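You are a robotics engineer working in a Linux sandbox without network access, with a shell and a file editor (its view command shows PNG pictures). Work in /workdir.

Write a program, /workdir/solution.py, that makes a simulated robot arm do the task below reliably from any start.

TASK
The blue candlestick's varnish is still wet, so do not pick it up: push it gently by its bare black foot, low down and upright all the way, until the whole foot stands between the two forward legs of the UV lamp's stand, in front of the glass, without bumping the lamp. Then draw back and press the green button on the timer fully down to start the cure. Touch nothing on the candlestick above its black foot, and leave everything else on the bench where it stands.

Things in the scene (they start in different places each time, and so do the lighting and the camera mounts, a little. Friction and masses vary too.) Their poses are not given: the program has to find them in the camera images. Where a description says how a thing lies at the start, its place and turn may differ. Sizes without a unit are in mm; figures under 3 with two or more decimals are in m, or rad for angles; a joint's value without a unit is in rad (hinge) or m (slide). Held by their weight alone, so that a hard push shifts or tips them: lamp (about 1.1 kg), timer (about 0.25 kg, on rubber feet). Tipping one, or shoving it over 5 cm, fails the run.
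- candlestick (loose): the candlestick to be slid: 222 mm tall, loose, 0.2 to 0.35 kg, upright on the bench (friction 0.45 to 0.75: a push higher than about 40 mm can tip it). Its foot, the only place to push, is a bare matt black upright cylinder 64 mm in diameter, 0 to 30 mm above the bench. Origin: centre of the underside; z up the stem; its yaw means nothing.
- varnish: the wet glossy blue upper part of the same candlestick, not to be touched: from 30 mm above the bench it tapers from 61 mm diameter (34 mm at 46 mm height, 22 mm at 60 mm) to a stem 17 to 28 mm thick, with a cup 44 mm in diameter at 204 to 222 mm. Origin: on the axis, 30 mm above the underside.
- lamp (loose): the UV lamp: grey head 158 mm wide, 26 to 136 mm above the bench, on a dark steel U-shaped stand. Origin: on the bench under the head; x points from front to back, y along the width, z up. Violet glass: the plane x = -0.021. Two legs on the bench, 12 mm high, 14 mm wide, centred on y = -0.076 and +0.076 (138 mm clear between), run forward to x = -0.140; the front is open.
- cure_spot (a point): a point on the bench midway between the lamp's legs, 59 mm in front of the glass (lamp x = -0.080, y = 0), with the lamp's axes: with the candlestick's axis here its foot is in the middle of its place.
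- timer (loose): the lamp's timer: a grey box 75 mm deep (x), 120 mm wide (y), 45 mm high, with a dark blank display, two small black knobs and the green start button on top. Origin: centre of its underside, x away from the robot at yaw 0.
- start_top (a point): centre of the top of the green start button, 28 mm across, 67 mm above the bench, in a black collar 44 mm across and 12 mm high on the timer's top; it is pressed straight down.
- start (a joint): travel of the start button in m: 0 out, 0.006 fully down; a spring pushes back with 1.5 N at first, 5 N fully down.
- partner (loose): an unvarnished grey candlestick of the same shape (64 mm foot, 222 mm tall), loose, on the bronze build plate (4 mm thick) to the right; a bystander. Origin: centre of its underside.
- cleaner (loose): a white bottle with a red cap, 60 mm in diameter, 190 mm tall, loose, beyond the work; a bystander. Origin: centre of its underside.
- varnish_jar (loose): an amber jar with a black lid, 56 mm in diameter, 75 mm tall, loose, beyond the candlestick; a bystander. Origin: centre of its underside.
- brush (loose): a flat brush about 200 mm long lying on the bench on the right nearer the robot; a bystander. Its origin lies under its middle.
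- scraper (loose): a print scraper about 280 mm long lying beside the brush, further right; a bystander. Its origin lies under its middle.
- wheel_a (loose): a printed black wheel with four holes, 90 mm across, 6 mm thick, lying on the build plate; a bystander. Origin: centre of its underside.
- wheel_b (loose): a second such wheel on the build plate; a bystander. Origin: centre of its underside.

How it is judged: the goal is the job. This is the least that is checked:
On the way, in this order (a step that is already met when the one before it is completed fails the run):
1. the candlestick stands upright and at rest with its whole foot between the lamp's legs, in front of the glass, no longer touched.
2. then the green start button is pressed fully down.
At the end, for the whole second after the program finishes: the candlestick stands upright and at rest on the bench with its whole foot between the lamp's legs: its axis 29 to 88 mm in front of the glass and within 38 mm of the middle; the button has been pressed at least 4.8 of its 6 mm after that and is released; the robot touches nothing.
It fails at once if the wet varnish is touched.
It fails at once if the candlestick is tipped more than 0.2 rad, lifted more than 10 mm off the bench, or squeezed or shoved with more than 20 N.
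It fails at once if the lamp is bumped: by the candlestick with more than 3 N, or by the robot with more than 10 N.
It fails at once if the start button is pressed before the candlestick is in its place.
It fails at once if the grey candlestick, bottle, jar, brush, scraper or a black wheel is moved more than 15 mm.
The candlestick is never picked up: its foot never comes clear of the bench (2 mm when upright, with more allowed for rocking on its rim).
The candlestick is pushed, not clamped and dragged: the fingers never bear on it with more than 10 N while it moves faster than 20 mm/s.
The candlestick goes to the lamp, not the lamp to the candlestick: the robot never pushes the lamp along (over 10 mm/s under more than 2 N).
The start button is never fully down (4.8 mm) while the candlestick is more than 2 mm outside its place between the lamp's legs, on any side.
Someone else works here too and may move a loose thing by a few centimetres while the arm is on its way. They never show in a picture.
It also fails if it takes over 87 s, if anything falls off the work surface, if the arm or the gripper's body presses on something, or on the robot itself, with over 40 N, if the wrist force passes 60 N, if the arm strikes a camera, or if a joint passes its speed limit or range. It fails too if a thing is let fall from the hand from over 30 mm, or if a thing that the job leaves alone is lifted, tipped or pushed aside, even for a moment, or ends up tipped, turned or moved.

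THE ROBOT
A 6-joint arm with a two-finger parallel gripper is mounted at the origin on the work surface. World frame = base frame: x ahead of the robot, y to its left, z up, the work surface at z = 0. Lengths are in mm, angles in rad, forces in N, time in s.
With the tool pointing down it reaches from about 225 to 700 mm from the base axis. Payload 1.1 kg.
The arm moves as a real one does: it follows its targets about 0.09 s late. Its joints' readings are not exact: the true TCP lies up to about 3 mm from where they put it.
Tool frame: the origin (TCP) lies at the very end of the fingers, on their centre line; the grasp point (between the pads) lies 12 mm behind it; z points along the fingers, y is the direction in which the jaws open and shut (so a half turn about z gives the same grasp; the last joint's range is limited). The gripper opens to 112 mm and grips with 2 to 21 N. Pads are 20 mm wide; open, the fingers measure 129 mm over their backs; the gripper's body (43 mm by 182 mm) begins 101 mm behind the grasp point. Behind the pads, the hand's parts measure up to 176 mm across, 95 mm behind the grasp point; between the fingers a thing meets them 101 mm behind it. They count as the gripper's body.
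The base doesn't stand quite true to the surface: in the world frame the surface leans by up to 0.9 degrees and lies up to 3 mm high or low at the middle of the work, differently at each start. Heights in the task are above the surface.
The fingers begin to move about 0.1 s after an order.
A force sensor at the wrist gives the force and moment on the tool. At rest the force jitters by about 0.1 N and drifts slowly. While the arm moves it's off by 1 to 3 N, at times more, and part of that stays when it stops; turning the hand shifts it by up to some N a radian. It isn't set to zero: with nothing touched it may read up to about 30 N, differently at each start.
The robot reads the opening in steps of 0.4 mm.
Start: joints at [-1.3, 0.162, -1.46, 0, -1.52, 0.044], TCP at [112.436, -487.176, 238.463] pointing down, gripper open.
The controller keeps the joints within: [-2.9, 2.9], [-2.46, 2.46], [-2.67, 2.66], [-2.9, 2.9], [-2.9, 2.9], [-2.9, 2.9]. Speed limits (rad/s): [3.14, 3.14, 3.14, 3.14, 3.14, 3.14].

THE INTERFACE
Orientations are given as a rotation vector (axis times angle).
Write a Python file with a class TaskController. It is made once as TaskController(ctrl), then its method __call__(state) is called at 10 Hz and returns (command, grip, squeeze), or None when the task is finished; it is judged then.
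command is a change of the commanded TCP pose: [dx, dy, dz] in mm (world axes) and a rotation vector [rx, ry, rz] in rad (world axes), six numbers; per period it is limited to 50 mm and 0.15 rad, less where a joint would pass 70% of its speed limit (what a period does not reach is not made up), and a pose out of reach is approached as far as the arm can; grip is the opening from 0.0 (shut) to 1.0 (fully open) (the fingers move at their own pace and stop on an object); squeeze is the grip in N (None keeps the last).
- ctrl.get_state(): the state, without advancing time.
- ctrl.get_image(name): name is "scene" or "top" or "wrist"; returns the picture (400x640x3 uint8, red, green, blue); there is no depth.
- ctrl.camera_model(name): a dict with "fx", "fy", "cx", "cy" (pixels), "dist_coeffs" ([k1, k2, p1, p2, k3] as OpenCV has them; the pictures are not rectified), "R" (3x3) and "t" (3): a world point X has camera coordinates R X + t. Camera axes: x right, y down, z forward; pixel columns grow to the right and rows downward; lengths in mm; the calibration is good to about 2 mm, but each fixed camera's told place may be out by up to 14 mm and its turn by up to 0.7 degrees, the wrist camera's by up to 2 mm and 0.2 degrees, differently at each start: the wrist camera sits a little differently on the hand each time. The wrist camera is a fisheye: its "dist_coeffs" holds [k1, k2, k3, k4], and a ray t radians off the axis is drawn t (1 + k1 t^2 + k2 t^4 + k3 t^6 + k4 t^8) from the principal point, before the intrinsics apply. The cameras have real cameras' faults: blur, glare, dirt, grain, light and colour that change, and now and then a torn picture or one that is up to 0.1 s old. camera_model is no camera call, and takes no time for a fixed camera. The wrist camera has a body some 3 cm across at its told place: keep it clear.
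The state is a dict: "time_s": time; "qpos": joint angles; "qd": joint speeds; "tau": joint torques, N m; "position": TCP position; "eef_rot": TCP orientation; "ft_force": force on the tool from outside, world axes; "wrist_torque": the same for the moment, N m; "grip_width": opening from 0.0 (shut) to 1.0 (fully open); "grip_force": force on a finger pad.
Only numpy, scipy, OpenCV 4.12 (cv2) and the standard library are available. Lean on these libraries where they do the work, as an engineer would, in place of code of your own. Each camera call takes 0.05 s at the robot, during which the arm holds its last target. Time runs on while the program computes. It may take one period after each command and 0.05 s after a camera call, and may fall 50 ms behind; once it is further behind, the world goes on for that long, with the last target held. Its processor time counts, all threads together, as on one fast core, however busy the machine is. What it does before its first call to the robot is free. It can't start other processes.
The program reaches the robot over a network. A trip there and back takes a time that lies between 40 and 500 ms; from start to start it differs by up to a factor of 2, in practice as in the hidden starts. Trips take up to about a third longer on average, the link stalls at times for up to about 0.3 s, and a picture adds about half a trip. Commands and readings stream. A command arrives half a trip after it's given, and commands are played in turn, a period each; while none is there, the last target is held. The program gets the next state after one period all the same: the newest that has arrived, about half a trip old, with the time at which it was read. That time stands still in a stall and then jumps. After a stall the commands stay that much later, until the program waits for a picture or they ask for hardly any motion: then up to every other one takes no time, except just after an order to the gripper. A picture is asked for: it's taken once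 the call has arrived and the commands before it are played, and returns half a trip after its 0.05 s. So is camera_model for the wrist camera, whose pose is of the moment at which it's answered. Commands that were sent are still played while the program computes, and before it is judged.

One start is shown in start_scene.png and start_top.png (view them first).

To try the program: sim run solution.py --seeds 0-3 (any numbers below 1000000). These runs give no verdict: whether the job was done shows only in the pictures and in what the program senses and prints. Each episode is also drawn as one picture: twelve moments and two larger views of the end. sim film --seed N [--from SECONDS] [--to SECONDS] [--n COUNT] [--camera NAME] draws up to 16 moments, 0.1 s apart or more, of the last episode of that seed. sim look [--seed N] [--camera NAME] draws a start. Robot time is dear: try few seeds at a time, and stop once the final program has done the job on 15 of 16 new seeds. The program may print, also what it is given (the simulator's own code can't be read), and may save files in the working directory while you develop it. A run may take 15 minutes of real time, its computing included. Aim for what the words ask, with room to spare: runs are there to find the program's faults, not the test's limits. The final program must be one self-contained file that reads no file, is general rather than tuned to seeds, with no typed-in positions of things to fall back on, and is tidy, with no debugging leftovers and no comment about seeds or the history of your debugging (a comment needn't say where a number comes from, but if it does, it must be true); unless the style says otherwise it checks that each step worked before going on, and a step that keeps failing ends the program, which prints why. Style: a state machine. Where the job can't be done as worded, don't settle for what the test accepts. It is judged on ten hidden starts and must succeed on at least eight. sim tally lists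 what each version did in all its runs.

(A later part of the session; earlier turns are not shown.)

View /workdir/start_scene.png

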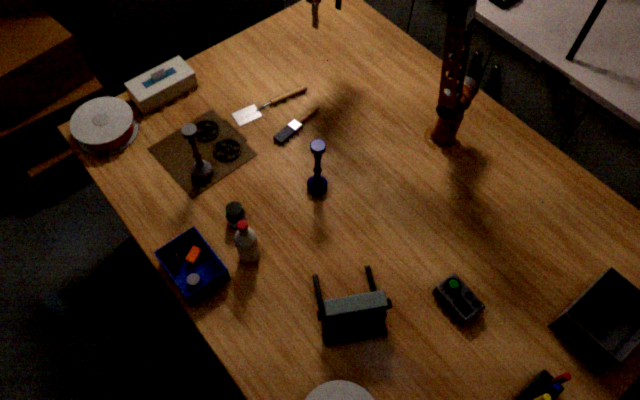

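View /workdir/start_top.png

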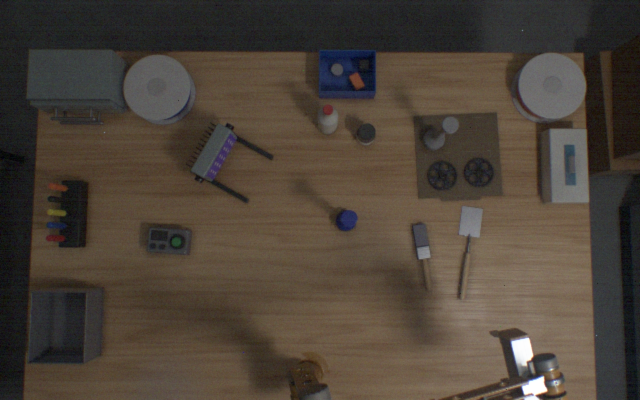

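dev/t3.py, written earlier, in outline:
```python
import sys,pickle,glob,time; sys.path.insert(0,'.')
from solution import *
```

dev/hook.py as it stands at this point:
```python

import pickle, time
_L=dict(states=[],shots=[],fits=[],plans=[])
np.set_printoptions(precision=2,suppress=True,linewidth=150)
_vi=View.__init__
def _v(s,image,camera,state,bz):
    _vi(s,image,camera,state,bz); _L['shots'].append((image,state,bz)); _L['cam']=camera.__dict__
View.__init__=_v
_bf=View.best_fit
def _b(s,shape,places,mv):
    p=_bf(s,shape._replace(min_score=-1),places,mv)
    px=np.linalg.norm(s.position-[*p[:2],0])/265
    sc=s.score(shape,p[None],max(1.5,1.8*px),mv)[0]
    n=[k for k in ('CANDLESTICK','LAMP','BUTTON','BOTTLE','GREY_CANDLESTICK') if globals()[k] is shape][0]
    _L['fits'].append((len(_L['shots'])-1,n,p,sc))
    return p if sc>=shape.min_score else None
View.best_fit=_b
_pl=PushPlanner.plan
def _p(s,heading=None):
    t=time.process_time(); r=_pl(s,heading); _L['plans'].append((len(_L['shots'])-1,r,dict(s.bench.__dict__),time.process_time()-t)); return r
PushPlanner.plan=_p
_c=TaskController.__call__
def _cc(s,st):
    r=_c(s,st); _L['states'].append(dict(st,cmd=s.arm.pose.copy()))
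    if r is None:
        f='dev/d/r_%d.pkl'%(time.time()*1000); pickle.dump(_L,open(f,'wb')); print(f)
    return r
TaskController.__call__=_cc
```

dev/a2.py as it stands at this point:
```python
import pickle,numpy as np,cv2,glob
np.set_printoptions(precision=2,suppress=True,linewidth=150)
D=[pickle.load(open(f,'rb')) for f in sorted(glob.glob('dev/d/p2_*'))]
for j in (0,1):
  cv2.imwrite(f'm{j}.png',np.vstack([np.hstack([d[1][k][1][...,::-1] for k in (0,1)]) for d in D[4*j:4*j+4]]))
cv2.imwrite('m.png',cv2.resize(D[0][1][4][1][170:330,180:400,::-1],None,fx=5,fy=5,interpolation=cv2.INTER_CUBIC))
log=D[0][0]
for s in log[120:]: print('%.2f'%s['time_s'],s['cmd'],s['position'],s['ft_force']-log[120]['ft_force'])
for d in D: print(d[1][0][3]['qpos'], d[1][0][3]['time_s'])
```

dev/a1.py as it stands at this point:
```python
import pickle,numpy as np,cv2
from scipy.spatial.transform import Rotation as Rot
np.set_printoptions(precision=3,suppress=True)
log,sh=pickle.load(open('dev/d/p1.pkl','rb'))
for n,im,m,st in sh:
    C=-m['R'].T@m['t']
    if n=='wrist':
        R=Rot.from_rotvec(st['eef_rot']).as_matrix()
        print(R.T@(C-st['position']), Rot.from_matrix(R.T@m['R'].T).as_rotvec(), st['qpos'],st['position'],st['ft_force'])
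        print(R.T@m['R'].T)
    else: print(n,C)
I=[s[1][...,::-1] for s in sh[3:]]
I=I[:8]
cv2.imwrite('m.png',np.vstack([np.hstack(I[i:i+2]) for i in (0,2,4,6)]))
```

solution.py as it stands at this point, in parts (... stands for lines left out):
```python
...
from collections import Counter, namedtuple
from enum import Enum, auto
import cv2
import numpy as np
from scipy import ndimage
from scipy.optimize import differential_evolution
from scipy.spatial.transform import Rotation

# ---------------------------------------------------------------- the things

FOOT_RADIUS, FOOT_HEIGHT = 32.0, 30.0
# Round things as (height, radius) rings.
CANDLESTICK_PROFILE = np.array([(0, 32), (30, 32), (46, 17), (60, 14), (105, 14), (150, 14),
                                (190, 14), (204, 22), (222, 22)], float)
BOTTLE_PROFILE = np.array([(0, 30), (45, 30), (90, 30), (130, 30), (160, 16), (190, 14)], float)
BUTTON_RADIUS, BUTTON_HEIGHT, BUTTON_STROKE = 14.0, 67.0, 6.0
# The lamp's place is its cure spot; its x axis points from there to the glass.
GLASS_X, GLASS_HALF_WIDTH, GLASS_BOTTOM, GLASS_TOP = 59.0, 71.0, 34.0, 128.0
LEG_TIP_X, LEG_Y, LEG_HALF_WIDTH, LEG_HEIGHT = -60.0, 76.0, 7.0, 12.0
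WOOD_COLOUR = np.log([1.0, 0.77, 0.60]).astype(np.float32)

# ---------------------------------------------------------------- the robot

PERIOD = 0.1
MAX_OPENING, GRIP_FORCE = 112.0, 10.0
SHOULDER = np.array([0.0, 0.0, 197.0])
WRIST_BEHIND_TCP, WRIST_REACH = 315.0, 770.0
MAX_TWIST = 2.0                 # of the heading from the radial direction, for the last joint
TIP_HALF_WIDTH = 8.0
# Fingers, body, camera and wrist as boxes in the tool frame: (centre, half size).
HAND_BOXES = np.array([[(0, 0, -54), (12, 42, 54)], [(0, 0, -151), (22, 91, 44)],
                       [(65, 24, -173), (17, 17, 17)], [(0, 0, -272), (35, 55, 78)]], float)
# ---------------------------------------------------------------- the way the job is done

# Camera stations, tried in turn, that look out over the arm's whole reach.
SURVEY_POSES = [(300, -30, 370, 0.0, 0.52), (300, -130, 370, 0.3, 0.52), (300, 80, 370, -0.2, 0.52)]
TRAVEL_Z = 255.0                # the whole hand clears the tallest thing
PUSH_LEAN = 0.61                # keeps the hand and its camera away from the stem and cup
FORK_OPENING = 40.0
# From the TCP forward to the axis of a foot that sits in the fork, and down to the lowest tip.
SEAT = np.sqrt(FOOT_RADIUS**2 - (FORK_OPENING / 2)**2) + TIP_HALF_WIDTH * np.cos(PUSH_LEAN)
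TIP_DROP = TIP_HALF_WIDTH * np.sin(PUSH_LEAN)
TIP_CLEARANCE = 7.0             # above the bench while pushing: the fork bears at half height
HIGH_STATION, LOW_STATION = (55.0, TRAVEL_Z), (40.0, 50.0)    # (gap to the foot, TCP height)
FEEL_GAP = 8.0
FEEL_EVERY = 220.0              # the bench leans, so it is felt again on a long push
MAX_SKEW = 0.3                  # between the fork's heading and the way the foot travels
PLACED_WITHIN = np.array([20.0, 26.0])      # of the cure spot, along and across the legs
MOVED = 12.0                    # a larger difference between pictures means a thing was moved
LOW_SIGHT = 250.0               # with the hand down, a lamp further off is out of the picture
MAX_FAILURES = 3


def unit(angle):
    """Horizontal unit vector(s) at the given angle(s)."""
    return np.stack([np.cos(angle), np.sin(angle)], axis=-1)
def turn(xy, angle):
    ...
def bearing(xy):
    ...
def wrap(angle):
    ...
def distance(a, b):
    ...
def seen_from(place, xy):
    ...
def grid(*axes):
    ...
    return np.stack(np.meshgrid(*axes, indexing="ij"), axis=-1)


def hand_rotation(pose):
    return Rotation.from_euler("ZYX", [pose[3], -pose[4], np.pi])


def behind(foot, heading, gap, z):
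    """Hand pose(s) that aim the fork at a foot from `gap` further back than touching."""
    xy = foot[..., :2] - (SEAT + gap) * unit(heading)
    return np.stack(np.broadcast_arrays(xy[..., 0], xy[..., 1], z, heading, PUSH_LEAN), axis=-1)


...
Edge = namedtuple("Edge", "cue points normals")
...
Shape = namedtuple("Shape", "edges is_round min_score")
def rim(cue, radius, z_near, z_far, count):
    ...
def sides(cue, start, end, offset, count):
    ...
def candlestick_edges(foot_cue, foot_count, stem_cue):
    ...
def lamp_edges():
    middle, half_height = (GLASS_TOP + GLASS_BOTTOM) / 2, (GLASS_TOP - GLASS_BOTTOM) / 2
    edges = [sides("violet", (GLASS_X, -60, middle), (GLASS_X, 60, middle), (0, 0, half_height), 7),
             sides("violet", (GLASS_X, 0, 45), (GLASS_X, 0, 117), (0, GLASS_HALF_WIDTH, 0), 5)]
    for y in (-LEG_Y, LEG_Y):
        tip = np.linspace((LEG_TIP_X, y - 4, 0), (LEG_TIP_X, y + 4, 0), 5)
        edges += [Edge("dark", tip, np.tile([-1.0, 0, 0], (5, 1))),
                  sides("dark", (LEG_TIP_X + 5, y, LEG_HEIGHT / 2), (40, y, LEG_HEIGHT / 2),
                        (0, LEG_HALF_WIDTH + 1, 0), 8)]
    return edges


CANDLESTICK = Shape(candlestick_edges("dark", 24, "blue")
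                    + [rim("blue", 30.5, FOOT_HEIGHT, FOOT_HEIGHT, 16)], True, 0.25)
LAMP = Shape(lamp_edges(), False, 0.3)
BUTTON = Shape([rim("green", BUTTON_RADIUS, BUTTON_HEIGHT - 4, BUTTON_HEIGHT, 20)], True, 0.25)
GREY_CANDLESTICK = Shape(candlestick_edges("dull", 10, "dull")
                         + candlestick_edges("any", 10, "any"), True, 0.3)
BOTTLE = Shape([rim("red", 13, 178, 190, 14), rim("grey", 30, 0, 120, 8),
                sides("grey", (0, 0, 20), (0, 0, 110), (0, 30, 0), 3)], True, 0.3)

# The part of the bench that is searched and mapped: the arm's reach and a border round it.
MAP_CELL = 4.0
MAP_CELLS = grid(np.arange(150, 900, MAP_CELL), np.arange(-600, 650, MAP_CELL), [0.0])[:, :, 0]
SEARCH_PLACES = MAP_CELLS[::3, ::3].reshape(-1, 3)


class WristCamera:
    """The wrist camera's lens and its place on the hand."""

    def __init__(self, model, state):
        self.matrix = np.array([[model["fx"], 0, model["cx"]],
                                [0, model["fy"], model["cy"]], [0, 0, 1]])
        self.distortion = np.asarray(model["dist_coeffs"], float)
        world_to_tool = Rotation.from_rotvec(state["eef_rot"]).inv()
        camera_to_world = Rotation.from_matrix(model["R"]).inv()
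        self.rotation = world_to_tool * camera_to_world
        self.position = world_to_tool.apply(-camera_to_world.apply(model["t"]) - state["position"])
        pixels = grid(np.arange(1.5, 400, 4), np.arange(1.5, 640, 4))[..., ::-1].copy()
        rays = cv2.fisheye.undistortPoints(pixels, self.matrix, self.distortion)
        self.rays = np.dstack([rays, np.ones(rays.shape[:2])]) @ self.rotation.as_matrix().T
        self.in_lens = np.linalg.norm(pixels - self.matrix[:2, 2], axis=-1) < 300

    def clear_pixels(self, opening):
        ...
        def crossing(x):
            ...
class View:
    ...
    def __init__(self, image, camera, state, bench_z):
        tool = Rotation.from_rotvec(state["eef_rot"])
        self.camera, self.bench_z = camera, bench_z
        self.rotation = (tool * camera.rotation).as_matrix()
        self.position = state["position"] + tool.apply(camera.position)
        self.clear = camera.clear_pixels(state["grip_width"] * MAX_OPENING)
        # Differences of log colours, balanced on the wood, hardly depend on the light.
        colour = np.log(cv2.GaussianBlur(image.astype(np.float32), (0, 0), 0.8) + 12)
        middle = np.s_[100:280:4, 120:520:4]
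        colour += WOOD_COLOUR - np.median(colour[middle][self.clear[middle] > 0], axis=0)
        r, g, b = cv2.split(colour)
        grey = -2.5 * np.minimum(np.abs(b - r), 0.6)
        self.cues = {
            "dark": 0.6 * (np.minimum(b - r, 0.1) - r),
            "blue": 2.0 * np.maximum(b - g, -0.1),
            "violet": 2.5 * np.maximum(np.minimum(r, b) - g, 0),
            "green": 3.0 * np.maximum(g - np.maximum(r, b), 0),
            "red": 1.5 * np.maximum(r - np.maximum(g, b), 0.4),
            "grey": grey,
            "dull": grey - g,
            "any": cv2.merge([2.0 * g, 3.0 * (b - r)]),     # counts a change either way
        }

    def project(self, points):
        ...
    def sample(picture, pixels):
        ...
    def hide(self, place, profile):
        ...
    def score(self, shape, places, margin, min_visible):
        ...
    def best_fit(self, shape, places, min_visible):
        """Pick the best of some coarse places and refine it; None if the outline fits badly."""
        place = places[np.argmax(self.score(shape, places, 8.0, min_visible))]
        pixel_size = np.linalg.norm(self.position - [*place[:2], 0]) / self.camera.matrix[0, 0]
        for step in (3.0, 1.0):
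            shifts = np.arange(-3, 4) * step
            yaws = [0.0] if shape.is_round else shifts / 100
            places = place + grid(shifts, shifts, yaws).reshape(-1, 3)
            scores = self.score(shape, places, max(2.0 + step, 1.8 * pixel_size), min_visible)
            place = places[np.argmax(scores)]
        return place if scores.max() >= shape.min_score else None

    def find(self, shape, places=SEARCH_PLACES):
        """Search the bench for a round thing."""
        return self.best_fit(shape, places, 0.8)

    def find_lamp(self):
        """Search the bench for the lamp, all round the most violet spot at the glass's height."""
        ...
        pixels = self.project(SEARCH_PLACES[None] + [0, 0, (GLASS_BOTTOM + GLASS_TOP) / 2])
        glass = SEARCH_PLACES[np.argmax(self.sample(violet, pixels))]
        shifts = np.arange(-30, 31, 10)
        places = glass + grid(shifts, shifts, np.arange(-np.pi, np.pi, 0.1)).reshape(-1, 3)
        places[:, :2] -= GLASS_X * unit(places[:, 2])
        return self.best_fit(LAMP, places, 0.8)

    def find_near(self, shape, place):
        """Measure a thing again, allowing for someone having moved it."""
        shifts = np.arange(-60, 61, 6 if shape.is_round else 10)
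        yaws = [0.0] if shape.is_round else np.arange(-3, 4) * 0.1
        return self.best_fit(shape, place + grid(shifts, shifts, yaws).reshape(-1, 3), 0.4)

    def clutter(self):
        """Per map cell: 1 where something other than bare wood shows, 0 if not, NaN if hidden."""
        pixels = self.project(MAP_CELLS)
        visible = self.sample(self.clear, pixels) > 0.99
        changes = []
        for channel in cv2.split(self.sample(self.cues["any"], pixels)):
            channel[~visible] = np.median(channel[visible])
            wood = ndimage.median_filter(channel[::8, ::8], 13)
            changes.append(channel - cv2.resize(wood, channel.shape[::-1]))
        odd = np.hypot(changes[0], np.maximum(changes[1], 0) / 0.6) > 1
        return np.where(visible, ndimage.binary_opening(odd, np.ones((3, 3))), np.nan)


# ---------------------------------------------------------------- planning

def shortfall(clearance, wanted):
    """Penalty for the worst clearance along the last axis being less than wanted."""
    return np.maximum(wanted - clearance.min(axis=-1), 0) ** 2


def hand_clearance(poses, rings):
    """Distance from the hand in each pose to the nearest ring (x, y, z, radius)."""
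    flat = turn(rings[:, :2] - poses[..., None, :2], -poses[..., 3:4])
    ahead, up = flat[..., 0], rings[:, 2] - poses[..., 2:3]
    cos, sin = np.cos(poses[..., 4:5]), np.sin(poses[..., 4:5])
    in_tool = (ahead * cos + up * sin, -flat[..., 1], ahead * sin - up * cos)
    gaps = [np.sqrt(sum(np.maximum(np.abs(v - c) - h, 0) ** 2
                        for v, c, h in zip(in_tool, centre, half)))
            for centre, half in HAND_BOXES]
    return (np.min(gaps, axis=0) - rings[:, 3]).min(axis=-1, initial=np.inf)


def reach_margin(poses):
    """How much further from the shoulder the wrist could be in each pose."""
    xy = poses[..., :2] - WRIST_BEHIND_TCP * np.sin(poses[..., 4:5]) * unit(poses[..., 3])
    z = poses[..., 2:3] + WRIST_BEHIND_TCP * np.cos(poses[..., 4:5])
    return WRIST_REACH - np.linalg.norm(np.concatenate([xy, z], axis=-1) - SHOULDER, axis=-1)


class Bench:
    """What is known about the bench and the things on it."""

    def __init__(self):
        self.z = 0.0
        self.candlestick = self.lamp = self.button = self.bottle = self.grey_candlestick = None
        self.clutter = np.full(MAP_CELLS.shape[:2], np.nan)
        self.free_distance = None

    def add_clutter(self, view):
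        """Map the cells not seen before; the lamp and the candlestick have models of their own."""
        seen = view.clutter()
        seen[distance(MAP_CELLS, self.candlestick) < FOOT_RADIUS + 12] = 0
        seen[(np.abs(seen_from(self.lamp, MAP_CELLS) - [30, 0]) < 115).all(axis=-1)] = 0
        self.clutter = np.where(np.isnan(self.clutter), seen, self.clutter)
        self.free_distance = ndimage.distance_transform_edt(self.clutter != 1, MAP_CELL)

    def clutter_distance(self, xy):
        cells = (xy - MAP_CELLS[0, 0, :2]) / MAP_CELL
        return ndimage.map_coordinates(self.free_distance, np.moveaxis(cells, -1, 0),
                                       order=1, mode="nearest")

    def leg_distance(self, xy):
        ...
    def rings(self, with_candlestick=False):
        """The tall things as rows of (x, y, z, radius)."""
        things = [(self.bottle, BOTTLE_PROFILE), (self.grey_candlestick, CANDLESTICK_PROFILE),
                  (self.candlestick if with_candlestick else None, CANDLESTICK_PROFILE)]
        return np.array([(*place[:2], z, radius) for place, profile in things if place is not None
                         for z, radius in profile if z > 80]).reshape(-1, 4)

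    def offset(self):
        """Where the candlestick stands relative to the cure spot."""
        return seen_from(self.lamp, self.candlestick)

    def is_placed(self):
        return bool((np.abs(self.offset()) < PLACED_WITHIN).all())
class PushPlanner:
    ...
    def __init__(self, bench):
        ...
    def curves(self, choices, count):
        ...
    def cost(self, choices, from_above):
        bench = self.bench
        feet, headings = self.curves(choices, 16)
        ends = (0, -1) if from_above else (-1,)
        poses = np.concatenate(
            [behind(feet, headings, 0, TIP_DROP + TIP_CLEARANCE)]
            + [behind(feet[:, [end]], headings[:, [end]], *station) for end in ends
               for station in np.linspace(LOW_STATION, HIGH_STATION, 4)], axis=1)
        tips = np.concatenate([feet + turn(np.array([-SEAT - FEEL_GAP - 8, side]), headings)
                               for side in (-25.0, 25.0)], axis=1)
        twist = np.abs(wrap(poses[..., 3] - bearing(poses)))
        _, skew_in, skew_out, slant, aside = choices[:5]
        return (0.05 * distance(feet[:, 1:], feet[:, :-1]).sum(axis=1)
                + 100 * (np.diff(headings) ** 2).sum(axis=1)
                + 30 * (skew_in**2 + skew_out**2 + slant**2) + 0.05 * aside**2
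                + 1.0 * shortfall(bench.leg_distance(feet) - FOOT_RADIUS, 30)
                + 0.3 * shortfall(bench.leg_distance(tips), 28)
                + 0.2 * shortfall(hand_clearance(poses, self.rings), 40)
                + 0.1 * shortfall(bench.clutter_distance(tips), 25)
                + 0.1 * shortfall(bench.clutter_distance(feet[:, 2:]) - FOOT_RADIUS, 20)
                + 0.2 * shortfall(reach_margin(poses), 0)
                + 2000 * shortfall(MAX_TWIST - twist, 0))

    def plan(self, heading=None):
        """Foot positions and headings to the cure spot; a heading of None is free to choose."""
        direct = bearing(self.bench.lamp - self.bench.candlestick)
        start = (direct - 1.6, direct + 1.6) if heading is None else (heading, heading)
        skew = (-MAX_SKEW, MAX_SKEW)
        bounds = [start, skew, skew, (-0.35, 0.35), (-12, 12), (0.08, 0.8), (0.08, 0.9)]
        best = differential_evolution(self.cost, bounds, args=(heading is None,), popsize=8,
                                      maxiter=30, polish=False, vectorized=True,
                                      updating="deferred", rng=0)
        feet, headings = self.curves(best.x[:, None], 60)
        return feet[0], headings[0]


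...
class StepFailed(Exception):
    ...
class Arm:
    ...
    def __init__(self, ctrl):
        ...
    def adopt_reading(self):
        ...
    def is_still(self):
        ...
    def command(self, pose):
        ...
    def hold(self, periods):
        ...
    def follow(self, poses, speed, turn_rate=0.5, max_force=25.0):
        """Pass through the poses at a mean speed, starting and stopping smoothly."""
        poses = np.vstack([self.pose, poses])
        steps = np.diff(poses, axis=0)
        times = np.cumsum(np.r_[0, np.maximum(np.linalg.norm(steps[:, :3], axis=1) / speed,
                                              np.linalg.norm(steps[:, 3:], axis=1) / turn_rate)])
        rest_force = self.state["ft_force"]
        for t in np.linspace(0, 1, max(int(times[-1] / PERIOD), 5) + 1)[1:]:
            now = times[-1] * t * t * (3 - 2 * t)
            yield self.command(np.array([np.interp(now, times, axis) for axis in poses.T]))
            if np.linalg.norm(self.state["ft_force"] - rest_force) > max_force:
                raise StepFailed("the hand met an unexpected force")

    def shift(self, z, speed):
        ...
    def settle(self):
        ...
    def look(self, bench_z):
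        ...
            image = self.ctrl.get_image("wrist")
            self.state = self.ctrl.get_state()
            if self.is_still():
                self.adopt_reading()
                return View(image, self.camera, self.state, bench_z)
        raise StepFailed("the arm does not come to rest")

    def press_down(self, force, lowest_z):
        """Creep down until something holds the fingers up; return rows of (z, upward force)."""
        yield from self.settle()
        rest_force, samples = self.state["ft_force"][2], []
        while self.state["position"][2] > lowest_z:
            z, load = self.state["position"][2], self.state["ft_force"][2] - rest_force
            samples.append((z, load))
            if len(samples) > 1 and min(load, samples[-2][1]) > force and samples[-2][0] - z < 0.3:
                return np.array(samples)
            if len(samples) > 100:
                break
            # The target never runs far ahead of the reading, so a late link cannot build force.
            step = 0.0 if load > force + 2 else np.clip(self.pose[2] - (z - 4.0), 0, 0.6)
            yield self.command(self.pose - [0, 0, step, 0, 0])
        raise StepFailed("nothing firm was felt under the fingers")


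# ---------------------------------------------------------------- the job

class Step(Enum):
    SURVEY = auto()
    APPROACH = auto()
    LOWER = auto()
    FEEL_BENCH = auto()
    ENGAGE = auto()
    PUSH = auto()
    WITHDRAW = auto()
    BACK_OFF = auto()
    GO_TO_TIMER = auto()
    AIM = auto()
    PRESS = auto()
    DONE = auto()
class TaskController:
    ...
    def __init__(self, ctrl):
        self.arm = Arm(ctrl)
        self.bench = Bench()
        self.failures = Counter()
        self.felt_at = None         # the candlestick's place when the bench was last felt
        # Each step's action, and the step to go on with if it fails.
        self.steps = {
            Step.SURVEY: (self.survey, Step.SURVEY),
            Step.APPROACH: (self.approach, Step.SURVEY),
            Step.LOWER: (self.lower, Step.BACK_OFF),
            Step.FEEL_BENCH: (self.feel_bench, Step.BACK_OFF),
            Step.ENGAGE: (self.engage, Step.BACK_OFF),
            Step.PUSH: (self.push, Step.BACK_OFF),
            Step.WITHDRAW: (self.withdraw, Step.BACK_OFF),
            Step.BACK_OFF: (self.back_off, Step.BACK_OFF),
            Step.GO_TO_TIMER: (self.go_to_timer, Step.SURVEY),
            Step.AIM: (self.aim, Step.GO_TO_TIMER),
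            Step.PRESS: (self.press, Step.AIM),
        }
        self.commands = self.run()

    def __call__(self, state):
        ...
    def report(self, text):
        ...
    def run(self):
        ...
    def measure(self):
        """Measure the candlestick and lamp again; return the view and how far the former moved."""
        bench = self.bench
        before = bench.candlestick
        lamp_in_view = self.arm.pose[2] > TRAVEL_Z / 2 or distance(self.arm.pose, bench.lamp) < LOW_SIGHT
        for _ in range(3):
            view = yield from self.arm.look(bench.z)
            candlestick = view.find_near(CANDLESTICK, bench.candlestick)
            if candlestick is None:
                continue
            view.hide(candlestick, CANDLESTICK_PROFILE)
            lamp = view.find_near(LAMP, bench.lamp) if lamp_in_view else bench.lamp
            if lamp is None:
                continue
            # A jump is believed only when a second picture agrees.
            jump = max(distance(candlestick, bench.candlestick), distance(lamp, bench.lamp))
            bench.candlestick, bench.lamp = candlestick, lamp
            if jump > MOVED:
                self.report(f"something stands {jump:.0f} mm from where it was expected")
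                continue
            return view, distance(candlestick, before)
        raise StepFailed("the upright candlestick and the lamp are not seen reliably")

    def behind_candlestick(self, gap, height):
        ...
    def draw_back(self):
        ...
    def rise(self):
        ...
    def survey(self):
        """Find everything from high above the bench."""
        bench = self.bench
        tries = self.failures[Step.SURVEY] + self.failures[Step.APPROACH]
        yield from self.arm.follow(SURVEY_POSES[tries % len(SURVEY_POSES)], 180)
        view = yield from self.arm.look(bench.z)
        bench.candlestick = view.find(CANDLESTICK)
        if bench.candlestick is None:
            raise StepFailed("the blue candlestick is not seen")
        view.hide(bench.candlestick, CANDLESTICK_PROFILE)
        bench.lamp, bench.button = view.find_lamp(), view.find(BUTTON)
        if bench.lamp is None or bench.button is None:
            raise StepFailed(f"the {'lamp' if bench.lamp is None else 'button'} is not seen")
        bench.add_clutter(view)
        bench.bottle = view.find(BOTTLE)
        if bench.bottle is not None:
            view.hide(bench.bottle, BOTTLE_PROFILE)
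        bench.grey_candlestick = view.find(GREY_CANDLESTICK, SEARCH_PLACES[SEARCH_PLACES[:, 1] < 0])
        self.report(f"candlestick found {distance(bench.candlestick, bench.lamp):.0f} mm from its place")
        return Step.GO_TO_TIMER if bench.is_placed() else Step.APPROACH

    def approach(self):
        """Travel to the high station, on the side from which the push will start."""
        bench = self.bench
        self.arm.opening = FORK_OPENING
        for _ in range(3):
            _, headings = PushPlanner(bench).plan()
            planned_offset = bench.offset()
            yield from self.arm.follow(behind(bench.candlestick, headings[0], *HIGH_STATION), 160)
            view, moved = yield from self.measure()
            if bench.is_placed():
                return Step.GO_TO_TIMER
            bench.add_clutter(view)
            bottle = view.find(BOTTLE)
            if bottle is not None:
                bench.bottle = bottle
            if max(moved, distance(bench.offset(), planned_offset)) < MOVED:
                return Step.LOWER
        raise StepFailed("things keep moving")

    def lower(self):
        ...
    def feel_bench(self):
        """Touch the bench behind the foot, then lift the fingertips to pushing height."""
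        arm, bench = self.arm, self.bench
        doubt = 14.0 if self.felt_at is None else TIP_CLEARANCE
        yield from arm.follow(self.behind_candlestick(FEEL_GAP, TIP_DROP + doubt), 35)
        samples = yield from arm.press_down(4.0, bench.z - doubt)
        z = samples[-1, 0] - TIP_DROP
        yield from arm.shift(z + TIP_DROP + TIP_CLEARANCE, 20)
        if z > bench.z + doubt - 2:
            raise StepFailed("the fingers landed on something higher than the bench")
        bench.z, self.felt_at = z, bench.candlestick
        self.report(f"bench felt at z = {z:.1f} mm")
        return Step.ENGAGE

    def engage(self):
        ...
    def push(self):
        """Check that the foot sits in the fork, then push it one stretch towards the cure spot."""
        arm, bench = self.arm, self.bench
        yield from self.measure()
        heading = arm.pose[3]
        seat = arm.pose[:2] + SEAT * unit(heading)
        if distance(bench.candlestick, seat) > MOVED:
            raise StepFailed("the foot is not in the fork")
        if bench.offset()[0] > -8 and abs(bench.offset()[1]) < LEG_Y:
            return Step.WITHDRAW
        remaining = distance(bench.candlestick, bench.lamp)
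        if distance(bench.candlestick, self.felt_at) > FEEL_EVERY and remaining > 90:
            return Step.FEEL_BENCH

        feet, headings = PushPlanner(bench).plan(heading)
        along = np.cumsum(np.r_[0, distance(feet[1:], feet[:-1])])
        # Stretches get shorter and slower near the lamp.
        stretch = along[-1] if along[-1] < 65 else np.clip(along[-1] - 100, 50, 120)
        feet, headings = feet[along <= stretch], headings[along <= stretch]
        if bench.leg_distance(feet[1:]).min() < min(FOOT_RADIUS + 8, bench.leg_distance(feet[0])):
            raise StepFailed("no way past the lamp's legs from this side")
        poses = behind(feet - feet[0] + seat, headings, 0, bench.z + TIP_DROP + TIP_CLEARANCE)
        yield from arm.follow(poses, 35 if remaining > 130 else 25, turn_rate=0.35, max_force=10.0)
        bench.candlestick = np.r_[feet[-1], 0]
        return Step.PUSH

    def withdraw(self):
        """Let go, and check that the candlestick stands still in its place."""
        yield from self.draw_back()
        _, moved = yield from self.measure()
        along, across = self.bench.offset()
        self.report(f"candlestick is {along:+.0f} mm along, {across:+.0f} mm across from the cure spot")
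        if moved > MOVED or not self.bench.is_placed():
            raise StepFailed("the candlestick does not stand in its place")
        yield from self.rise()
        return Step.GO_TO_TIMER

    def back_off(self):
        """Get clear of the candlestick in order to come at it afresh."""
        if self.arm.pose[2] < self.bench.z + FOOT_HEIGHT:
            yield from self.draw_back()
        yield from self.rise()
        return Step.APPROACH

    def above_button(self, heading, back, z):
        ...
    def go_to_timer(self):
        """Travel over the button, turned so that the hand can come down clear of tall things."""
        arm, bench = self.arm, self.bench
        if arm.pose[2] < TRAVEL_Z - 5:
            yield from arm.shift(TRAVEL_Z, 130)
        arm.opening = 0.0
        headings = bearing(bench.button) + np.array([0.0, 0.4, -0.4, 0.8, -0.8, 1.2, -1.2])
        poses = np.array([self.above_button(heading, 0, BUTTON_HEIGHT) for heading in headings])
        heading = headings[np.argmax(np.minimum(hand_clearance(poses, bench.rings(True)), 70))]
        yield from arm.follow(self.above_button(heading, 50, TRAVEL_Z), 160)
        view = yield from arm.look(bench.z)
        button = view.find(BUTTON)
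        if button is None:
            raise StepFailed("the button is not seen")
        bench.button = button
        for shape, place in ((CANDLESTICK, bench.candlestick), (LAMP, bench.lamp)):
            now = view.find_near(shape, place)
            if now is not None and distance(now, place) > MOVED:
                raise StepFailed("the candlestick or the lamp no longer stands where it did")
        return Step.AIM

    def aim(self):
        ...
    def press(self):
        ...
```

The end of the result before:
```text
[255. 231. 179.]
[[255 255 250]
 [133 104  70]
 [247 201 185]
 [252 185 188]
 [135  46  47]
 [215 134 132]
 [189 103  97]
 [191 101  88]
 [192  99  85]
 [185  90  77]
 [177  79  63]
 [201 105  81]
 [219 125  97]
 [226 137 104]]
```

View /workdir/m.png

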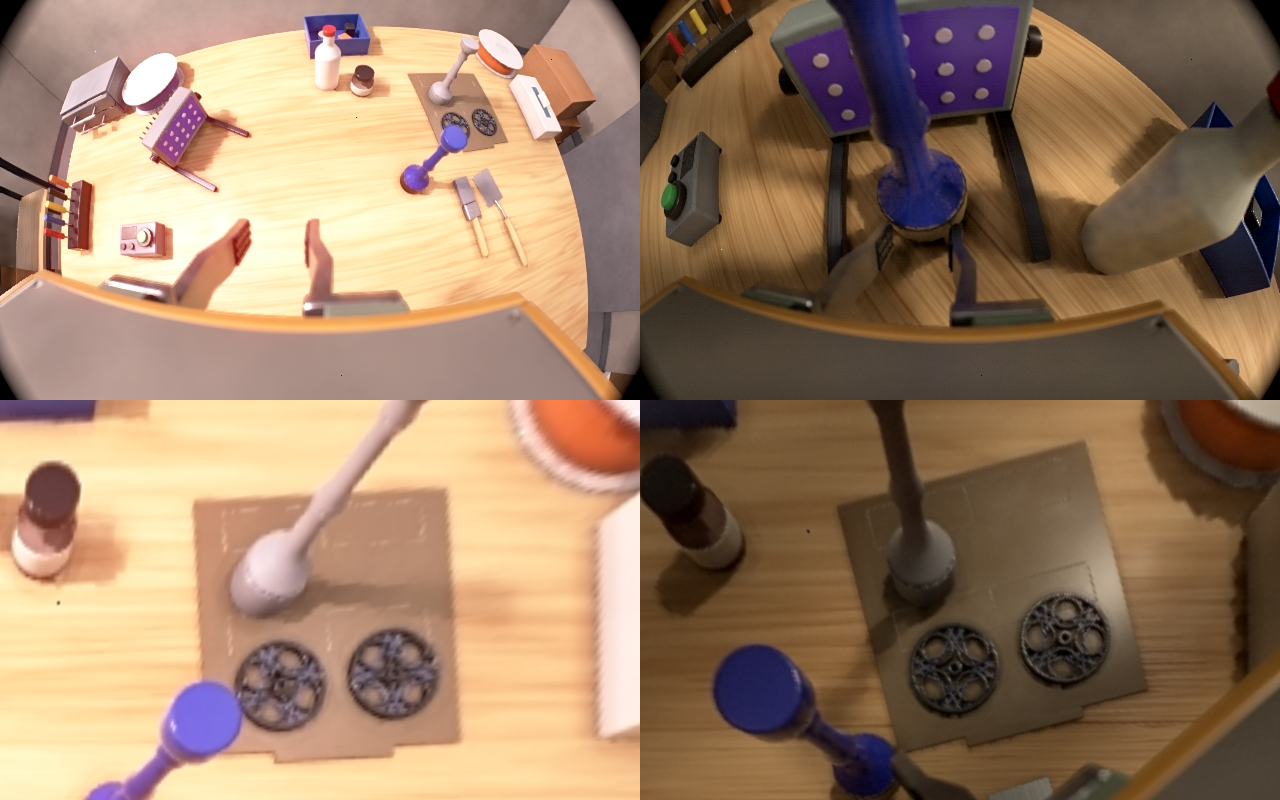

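```bash
cd /workdir; python3 - <<'E'
s=open('solution.py').read()
def rep(a,b):
    global s
    assert s.count(a)==1,a
    s=s.replace(a,b)
def between(a,b,new):
    global s
    i=s.index(a); j=s.index(b,i); s=s[:i]+new+s[j:]
rep("BUTTON_RADIUS, BUTTON_HEIGHT, BUTTON_STROKE = 14.0, 67.0, 6.0\n","BUTTON_RADIUS, BUTTON_HEIGHT, BUTTON_STROKE = 14.0, 67.0, 6.0\nPLATE_HALF_WIDTH, PLATE_HEIGHT = 128.0, 4.0\n")
between("SHOULDER = ","MAX_TWIST","""SHOULDER_Z, UPPER_ARM, FOREARM, WRIST_BEHIND_TCP = 197.0, 383.5, 438.4, 315.0
WRIST_RANGE = (240.0, 770.0)    # from the shoulder, with the elbow neither folded nor stretched
JOINT_RATE = 1.0                # mean over a move
""")
between("# From the TCP forward","TIP_DROP =","""SEAT = 28.0                     # from the TCP forward to the axis of a foot in the fork, measured
""")
rep("FEEL_GAP = 8.0","FEEL_GAP = 6.0")
rep("LOW_SIGHT = 250.0 ","LOW_SIGHT = 215.0 ")
rep("MAX_SKEW =","STOPS = (165.0, 110.0, 55.0, 0.0)           # path left at which the push pauses to look\nMAX_STRETCH = 150.0\nMAX_SKEW =")
between("def behind(","def behind(",'''def wrist_centre(poses):
    """The wrist's bearing from the base, and its distance and elevation from the shoulder."""
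    xy = poses[..., :2] - WRIST_BEHIND_TCP * np.sin(poses[..., 4:5]) * unit(poses[..., 3])
    out = np.linalg.norm(xy, axis=-1)
    up = poses[..., 2] + WRIST_BEHIND_TCP * np.cos(poses[..., 4]) - SHOULDER_Z
    return bearing(xy), np.hypot(out, up), np.arctan2(up, out)


def joint_travel(poses):
    """Estimate of how far the busiest joint turns from each pose to the next."""
    base, reach, elevation = wrist_centre(poses)
    cosine = (FOREARM**2 + reach**2 - UPPER_ARM**2) / (2 * FOREARM * reach)
    dip = np.arccos(np.clip(cosine, -1, 1)) - elevation
    twist, lean = poses[:, 3] - base, poses[:, 4]
    roll = np.arctan2(np.sin(lean) * np.sin(twist),
                      np.cos(lean) * np.cos(dip) - np.sin(lean) * np.cos(twist) * np.sin(dip))
    base, twist, roll = np.abs(np.diff([base, twist, roll]))
    return np.maximum(base, np.maximum(twist, roll) + 0.5 * np.minimum(twist, roll))


''')
# shapes
between("CANDLESTICK = Shape","BOTTLE = Shape",'''CANDLESTICK = Shape(candlestick_edges("dark", 24, "blue")
                    + [rim("blue", 30.5, FOOT_HEIGHT, FOOT_HEIGHT, 16)], True, 0.25)
LAMP = Shape(lamp_edges(), False, 0.25)
GREEN_SPOT = Shape([rim("green", BUTTON_RADIUS, BUTTON_HEIGHT - 4, BUTTON_HEIGHT, 20)], True, 0.3)
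# The button is also lighter than its collar, which still shows when glare hides its colour.
BUTTON = Shape(GREEN_SPOT.edges + [rim("light", BUTTON_RADIUS, BUTTON_HEIGHT - 4, BUTTON_HEIGHT, 20),
                                   rim("dark", 22, 45, 57, 12)], True, 0.2)
GREY_CANDLESTICK = Shape(candlestick_edges("dull", 10, "dull")
                         + candlestick_edges("any", 10, "any"), True, 0.3)
PLATE = Shape([sides(cue, (-x, -y, PLATE_HEIGHT), (x, y, PLATE_HEIGHT),
                     np.sign([y, x, 0]) * PLATE_HALF_WIDTH, 7)
               for cue in ("dull", "any") for x, y in ((115, 0), (0, 115))], False, 0.25)
''')
between("class WristCamera","class WristCamera",'''def camera_matrix(model):
    return np.array([[model["fx"], 0, model["cx"]], [0, model["fy"], model["cy"]], [0, 0, 1]])


def log_colours(image, wood_mask):
    """Red, green and blue, balanced on the wood; their differences hardly depend on the light."""
    colour = np.log(cv2.GaussianBlur(image.astype(np.float32), (0, 0), 0.8) + 12)
    middle = np.s_[100:280:4, 120:520:4]
    return cv2.split(colour + WOOD_COLOUR - np.median(colour[middle][wood_mask[middle] > 0], axis=0))


def greenest_place(image, model):
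    """Rough place of the button in a fixed camera's picture, or None."""
    r, g, b = log_colours(image, np.ones(image.shape[:2]))
    green = cv2.GaussianBlur(g - np.maximum(r, b), (0, 0), 2)
    pixels, _ = cv2.projectPoints(SEARCH_PLACES + [0, 0, BUTTON_HEIGHT], cv2.Rodrigues(model["R"])[0],
                                  model["t"], camera_matrix(model), model["dist_coeffs"])
    values = cv2.remap(green, pixels.astype(np.float32), None, cv2.INTER_LINEAR)
    return SEARCH_PLACES[np.argmax(values)] if values.max() > 0.1 else None


''')
between("        self.matrix = np.array","        self.distortion","        self.matrix = camera_matrix(model)\n")
between("        # Differences of log colours","        grey = ","        r, g, b = log_colours(image, self.clear)\n")
rep('''            "grey": grey,''','''            "light": 1.2 * g,
            "grey": grey,''')
between("            scores = self.score(shape, places, max(2.0","    def find(self",'''            scores = self.score(shape, places, max(2.0 + step, 1.8 * pixel_size), min_visible)
            place = places[np.argmax(scores)]
        wide = self.score(shape, place[None], COARSE_MARGIN, min_visible)[0]
        return place if max(scores.max(), wide) >= shape.min_score else None

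''')
rep("self.score(shape, places, 8.0, min_visible)","self.score(shape, places, COARSE_MARGIN, min_visible)")
rep("SEARCH_PLACES = MAP_CELLS[::3, ::3].reshape(-1, 3)\n","SEARCH_PLACES = MAP_CELLS[::3, ::3].reshape(-1, 3)\nCOARSE_MARGIN = 8.0             # how far inside and outside an outline colours are first compared\n")
between("    def find_near","    def clutter",'''    def find_near(self, shape, place, within=60, within_yaw=0.3):
        """Measure a thing whose place is roughly known; someone may have moved it."""
        shifts = np.arange(-within, within + 1, 6 if shape.is_round else 10)
        yaws = [0.0] if shape.is_round else np.arange(-within_yaw, within_yaw + 0.01, 0.1)
        return self.best_fit(shape, place + grid(shifts, shifts, yaws).reshape(-1, 3), 0.4)

''')
between("def shortfall","def hand_clearance",'''def shortfall(clearance, wanted):
    """Penalty, summed over the last axis, for clearances that are less than wanted."""
    return (np.maximum(wanted - clearance, 0) ** 2).sum(axis=-1)


''')
rep(".min(axis=-1, initial=np.inf)",".min(axis=-1)")
between("def reach_margin","class Bench","")
rep("        self.candlestick = self.lamp = self.button = self.bottle = self.grey_candlestick = None\n","        self.candlestick = self.lamp = self.button = None\n        self.bottle = self.grey_candlestick = self.plate = None\n")
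rep("        self.clutter = np.where(np.isnan","""        if self.plate is not None:
            seen[(np.abs(seen_from(self.plate, MAP_CELLS)) < PLATE_HALF_WIDTH + 4).all(axis=-1)] = 1
        self.clutter = np.where(np.isnan""")
between("        return np.array([(*place[:2], z, radius)","    def offset",'''        rings = [(*place[:2], z, radius) for place, profile in things if place is not None
                 for z, radius in profile if z > 80]
        head = self.lamp[:2] + turn(grid([GLASS_X + 28], [-60, 0, 60])[0], self.lamp[2])
        return np.array(rings + [(*xy, 110, 28) for xy in head])

''')
rep("self.curves(choices, 16)","self.curves(choices, 24)")
rep("-SEAT - FEEL_GAP - 8, side","-SEAT - FEEL_GAP - 4, side")
between("        twist = np.abs(wrap","    def plan(",'''        base, reach, _ = wrist_centre(poses)
        _, skew_in, skew_out, slant, aside = choices[:5]
        return (0.05 * distance(feet[:, 1:], feet[:, :-1]).sum(axis=1)
                + 200 * (np.diff(headings) ** 2).sum(axis=1)
                + 30 * (skew_in**2 + skew_out**2 + slant**2) + 0.05 * aside**2
                + 0.3 * shortfall(bench.leg_distance(feet) - FOOT_RADIUS, 32)
                + 0.1 * shortfall(bench.leg_distance(tips), 28)
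                + 0.1 * shortfall(hand_clearance(poses, self.rings), 40)
                + 0.1 * shortfall(bench.clutter_distance(tips), 25)
                + 0.1 * shortfall(bench.clutter_distance(feet) - FOOT_RADIUS, 22)
                + 0.1 * (shortfall(reach, WRIST_RANGE[0]) + shortfall(-reach, -WRIST_RANGE[1]))
                + 1000 * shortfall(MAX_TWIST - np.abs(wrap(poses[..., 3] - base)), 0))

''')
rep("maxiter=30","maxiter=40")
between("        poses = np.vstack([self.pose, poses])","        rest_force = self.state[\"ft_force\"]\n",'''        corners = np.vstack([self.pose, poses])
        poses = np.concatenate([np.linspace(a, b, 12) for a, b in zip(corners, corners[1:])])
        steps = np.diff(poses, axis=0)
        times = np.cumsum(np.r_[0, np.max([np.linalg.norm(steps[:, :3], axis=1) / speed,
                                           np.linalg.norm(steps[:, 3:], axis=1) / turn_rate,
                                           joint_travel(poses) / JOINT_RATE], axis=0)])
''')
between("    def press_down","# ---------------------------------------------------------------- the job",'''    def press_down(self, force, lowest_z):
        """Creep down until something holds the fingers up; return rows of (z, upward force)."""
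        yield from self.settle()
        rest_force, samples = self.state["ft_force"][2], []
        while self.state["position"][2] > lowest_z and len(samples) < 120:
            z, load = self.state["position"][2], self.state["ft_force"][2] - rest_force
            samples.append((z, load))
            lead = z - self.pose[2]
            if load > force and lead > 0.5 and len(samples) > 2 and samples[-3][0] - z < 0.4:
                return np.array(samples)
            # The target never runs far ahead of the reading, so a late link cannot build force.
            step = np.clip((2.0 if load > force else 3.5) - lead, 0, 0.5)
            yield self.command(self.pose - [0, 0, step, 0, 0])
        raise StepFailed("nothing firm was felt under the fingers")


''')
rep("arm.press_down(4.0,","arm.press_down(3.0,")
between("        bench.lamp, bench.button = view.find_lamp()","    def approach",'''        bench.lamp = view.find_lamp()
        if bench.lamp is None:
            raise StepFailed("the lamp is not seen")
        bench.button = self.find_button(view)
        self.find_bystanders(view)
        self.report(f"candlestick found {distance(bench.candlestick, bench.lamp):.0f} mm from its place")
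        return Step.GO_TO_TIMER if bench.is_placed() else Step.APPROACH

    def find_button(self, view):
        """The button's rough place; a fixed camera helps out if glare hides its colour."""
        ctrl = self.arm.ctrl
        place = view.find(GREEN_SPOT)
        for name in ("top", "scene"):
            if place is None:
                place = greenest_place(ctrl.get_image(name), ctrl.camera_model(name))
        if place is None:
            raise StepFailed("the button is not seen")
        return place

    def find_bystanders(self, view):
        """Find what the hand and the foot have to keep clear of."""
        bench = self.bench
        bench.bottle = view.find(BOTTLE)
        if bench.bottle is not None:
            view.hide(bench.bottle, BOTTLE_PROFILE)
        bench.grey_candlestick = view.find(GREY_CANDLESTICK, SEARCH_PLACES[SEARCH_PLACES[:, 1] < 0])
        if bench.grey_candlestick is not None:
            bench.plate = view.find_near(PLATE, bench.grey_candlestick, 100, np.pi / 4)
        bench.clutter[:] = np.nan
        bench.add_clutter(view)

''')
rep("""        for _ in range(3):
            _, headings""","""        for _ in range(3):
            if bench.offset()[0] > -ARRIVED:
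                raise StepFailed("the candlestick cannot be pushed into its place from the front")
            _, headings""")
rep("bench.offset()[0] > -8 and abs(bench.offset()[1]) < LEG_Y","bench.offset()[0] > -ARRIVED")
rep("PLACED_WITHIN =","ARRIVED = 8.0                   # the push ends this close to the cure spot, along the legs\nPLACED_WITHIN =")
between("        # Stretches get shorter","        feet, headings = feet[along",'''        stop = next(stop for stop in STOPS if stop < along[-1] - 20 or stop == 0)
        stretch = (along[-1] - stop) / np.ceil((along[-1] - stop) / MAX_STRETCH)
''')
rep("""        yield from self.rise()
        return Step.APPROACH""","""        yield from self.rise()
        yield from self.measure()
        return Step.GO_TO_TIMER if self.bench.is_placed() else Step.APPROACH""")
rep("Step.BACK_OFF: (self.back_off, Step.BACK_OFF)","Step.BACK_OFF: (self.back_off, Step.SURVEY)")
rep("""        yield from arm.follow(self.above_button(heading, 50, TRAVEL_Z), 160)
        view = yield from arm.look(bench.z)
        button = view.find(BUTTON)""","""        back = 50 + 60 * self.failures[Step.GO_TO_TIMER]
        yield from arm.follow(self.above_button(heading, back, TRAVEL_Z), 160)
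        view = yield from arm.look(bench.z)
        button = view.find_near(BUTTON, bench.button, 90)""")
open('solution.py','w').write(s)
s=open('dev/hook.py').read()
rep("sc=s.score(shape,p[None],max(1.5,1.8*px),mv)[0]","sc=max(s.score(shape,p[None],m,mv)[0] for m in (8.,max(3,1.8*px)))")
rep("'GREY_CANDLESTICK')","'GREY_CANDLESTICK','PLATE','GREEN_SPOT')")
rep("dict(s.bench.__dict__)","dict(s.bench.__dict__,clutter=s.bench.clutter.copy())")
open('dev/hook.py','w').write(s)
E
cat > dev/t4.py <<'E'
import sys,pickle,glob,time; sys.path.insert(0,'.'); sys.path.insert(0,'dev')
import solution as S
from t3 import *
def sc(v,sh,p,mv=.4):
    px=np.linalg.norm(v.position-[*p[:2],0])/265
    return [round(float(v.score(sh,p[None],m,mv)[0]),2) for m in (max(3,1.8*px),8.)]
free=lambda sh:sh._replace(min_score=-1)
D=[pickle.load(open(f,'rb')) for f in sorted(glob.glob('dev/d/p2_*'))]
cam=WristCamera(D[0][1][0][2],D[0][1][0][3])
R=[pickle.load(open(f,'rb')) for f in sorted(glob.glob('dev/d/r_*'))]
shots=[(d[1][0][1],d[1][0][3]) for d in D]+[r['shots'][0][:2] for r in R[:2]]
o=[]
for im,st in shots:
    T=TaskController.__new__(TaskController); b=T.bench=Bench(); t=time.process_time(); v=View(im,cam,st,0)
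    b.candlestick=v.find(CANDLESTICK); v.hide(b.candlestick,CANDLESTICK_PROFILE); b.lamp=v.find_lamp(); g=v.find(GREEN_SPOT); T.find_bystanders(v)
    t1=time.process_time(); f,h=PushPlanner(b).plan(); t2=time.process_time()
    print(b.plate,b.plate is not None and sc(v,PLATE,b.plate),'%.2f %.2f'%(t1-t,t2-t1),h[[0,-1]],'leg',(b.leg_distance(f)-32).min().round(),'hand',hand_clearance(behind(f,h,0,12),b.rings()).min().round())
    p=v.find_near(free(BUTTON),g if g is not None else np.array([370,350,0.]),90); print('   button',g,p,sc(v,BUTTON,p))
    o.append(drawplan(b,f,h))
cv2.imwrite('m.png',np.vstack([np.hstack(o[i:i+2]) for i in range(0,10,2)]))
for r in R:
    for k,n,p,s0 in r['fits']:
        if n not in('CANDLESTICK','LAMP','BUTTON') or k==0 or s0==0: continue
        im,st,bz=r['shots'][k]; sh=getattr(S,n)
        if s0>.36 and n!='BUTTON': continue
        v=View(im,cam,st,bz)
        if n=='LAMP': v.hide([q for kk,nn,q,_ in r['fits'] if kk==k and nn=='CANDLESTICK'][0],CANDLESTICK_PROFILE)
        q=v.find_near(free(sh),p); w=v.find_near(free(sh),p+[-50,100,0])
        print(n,k,q-p,sc(v,sh,q),'elsewhere',sc(v,sh,w))
log,sh=pickle.load(open('dev/d/p1.pkl','rb')); m=sh[0][2]
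for i in list(range(1,7))+list(range(10,46)):
    im=cv2.imread(f'pics/look_{i}.png')[...,::-1]; p=greenest_place(im,m); print(None if p is None else p[:2],end=' ')
print(greenest_place(sh[1][1],sh[1][2]))
E
python3 dev/t4.py
```

View /workdir/m.png

```text
Traceback (most recent call last):
  File "/workdir/dev/t4.py", line 10, in <module>
    R=[pickle.load(open(f,'rb')) for f in sorted(glob.glob('dev/d/r_*'))]
       ~~~~~~~~~~~^^^^^^^^^^^^^^
_pickle.UnpicklingError: A load persistent id instruction was encountered, but no persistent_load function was specified.
```

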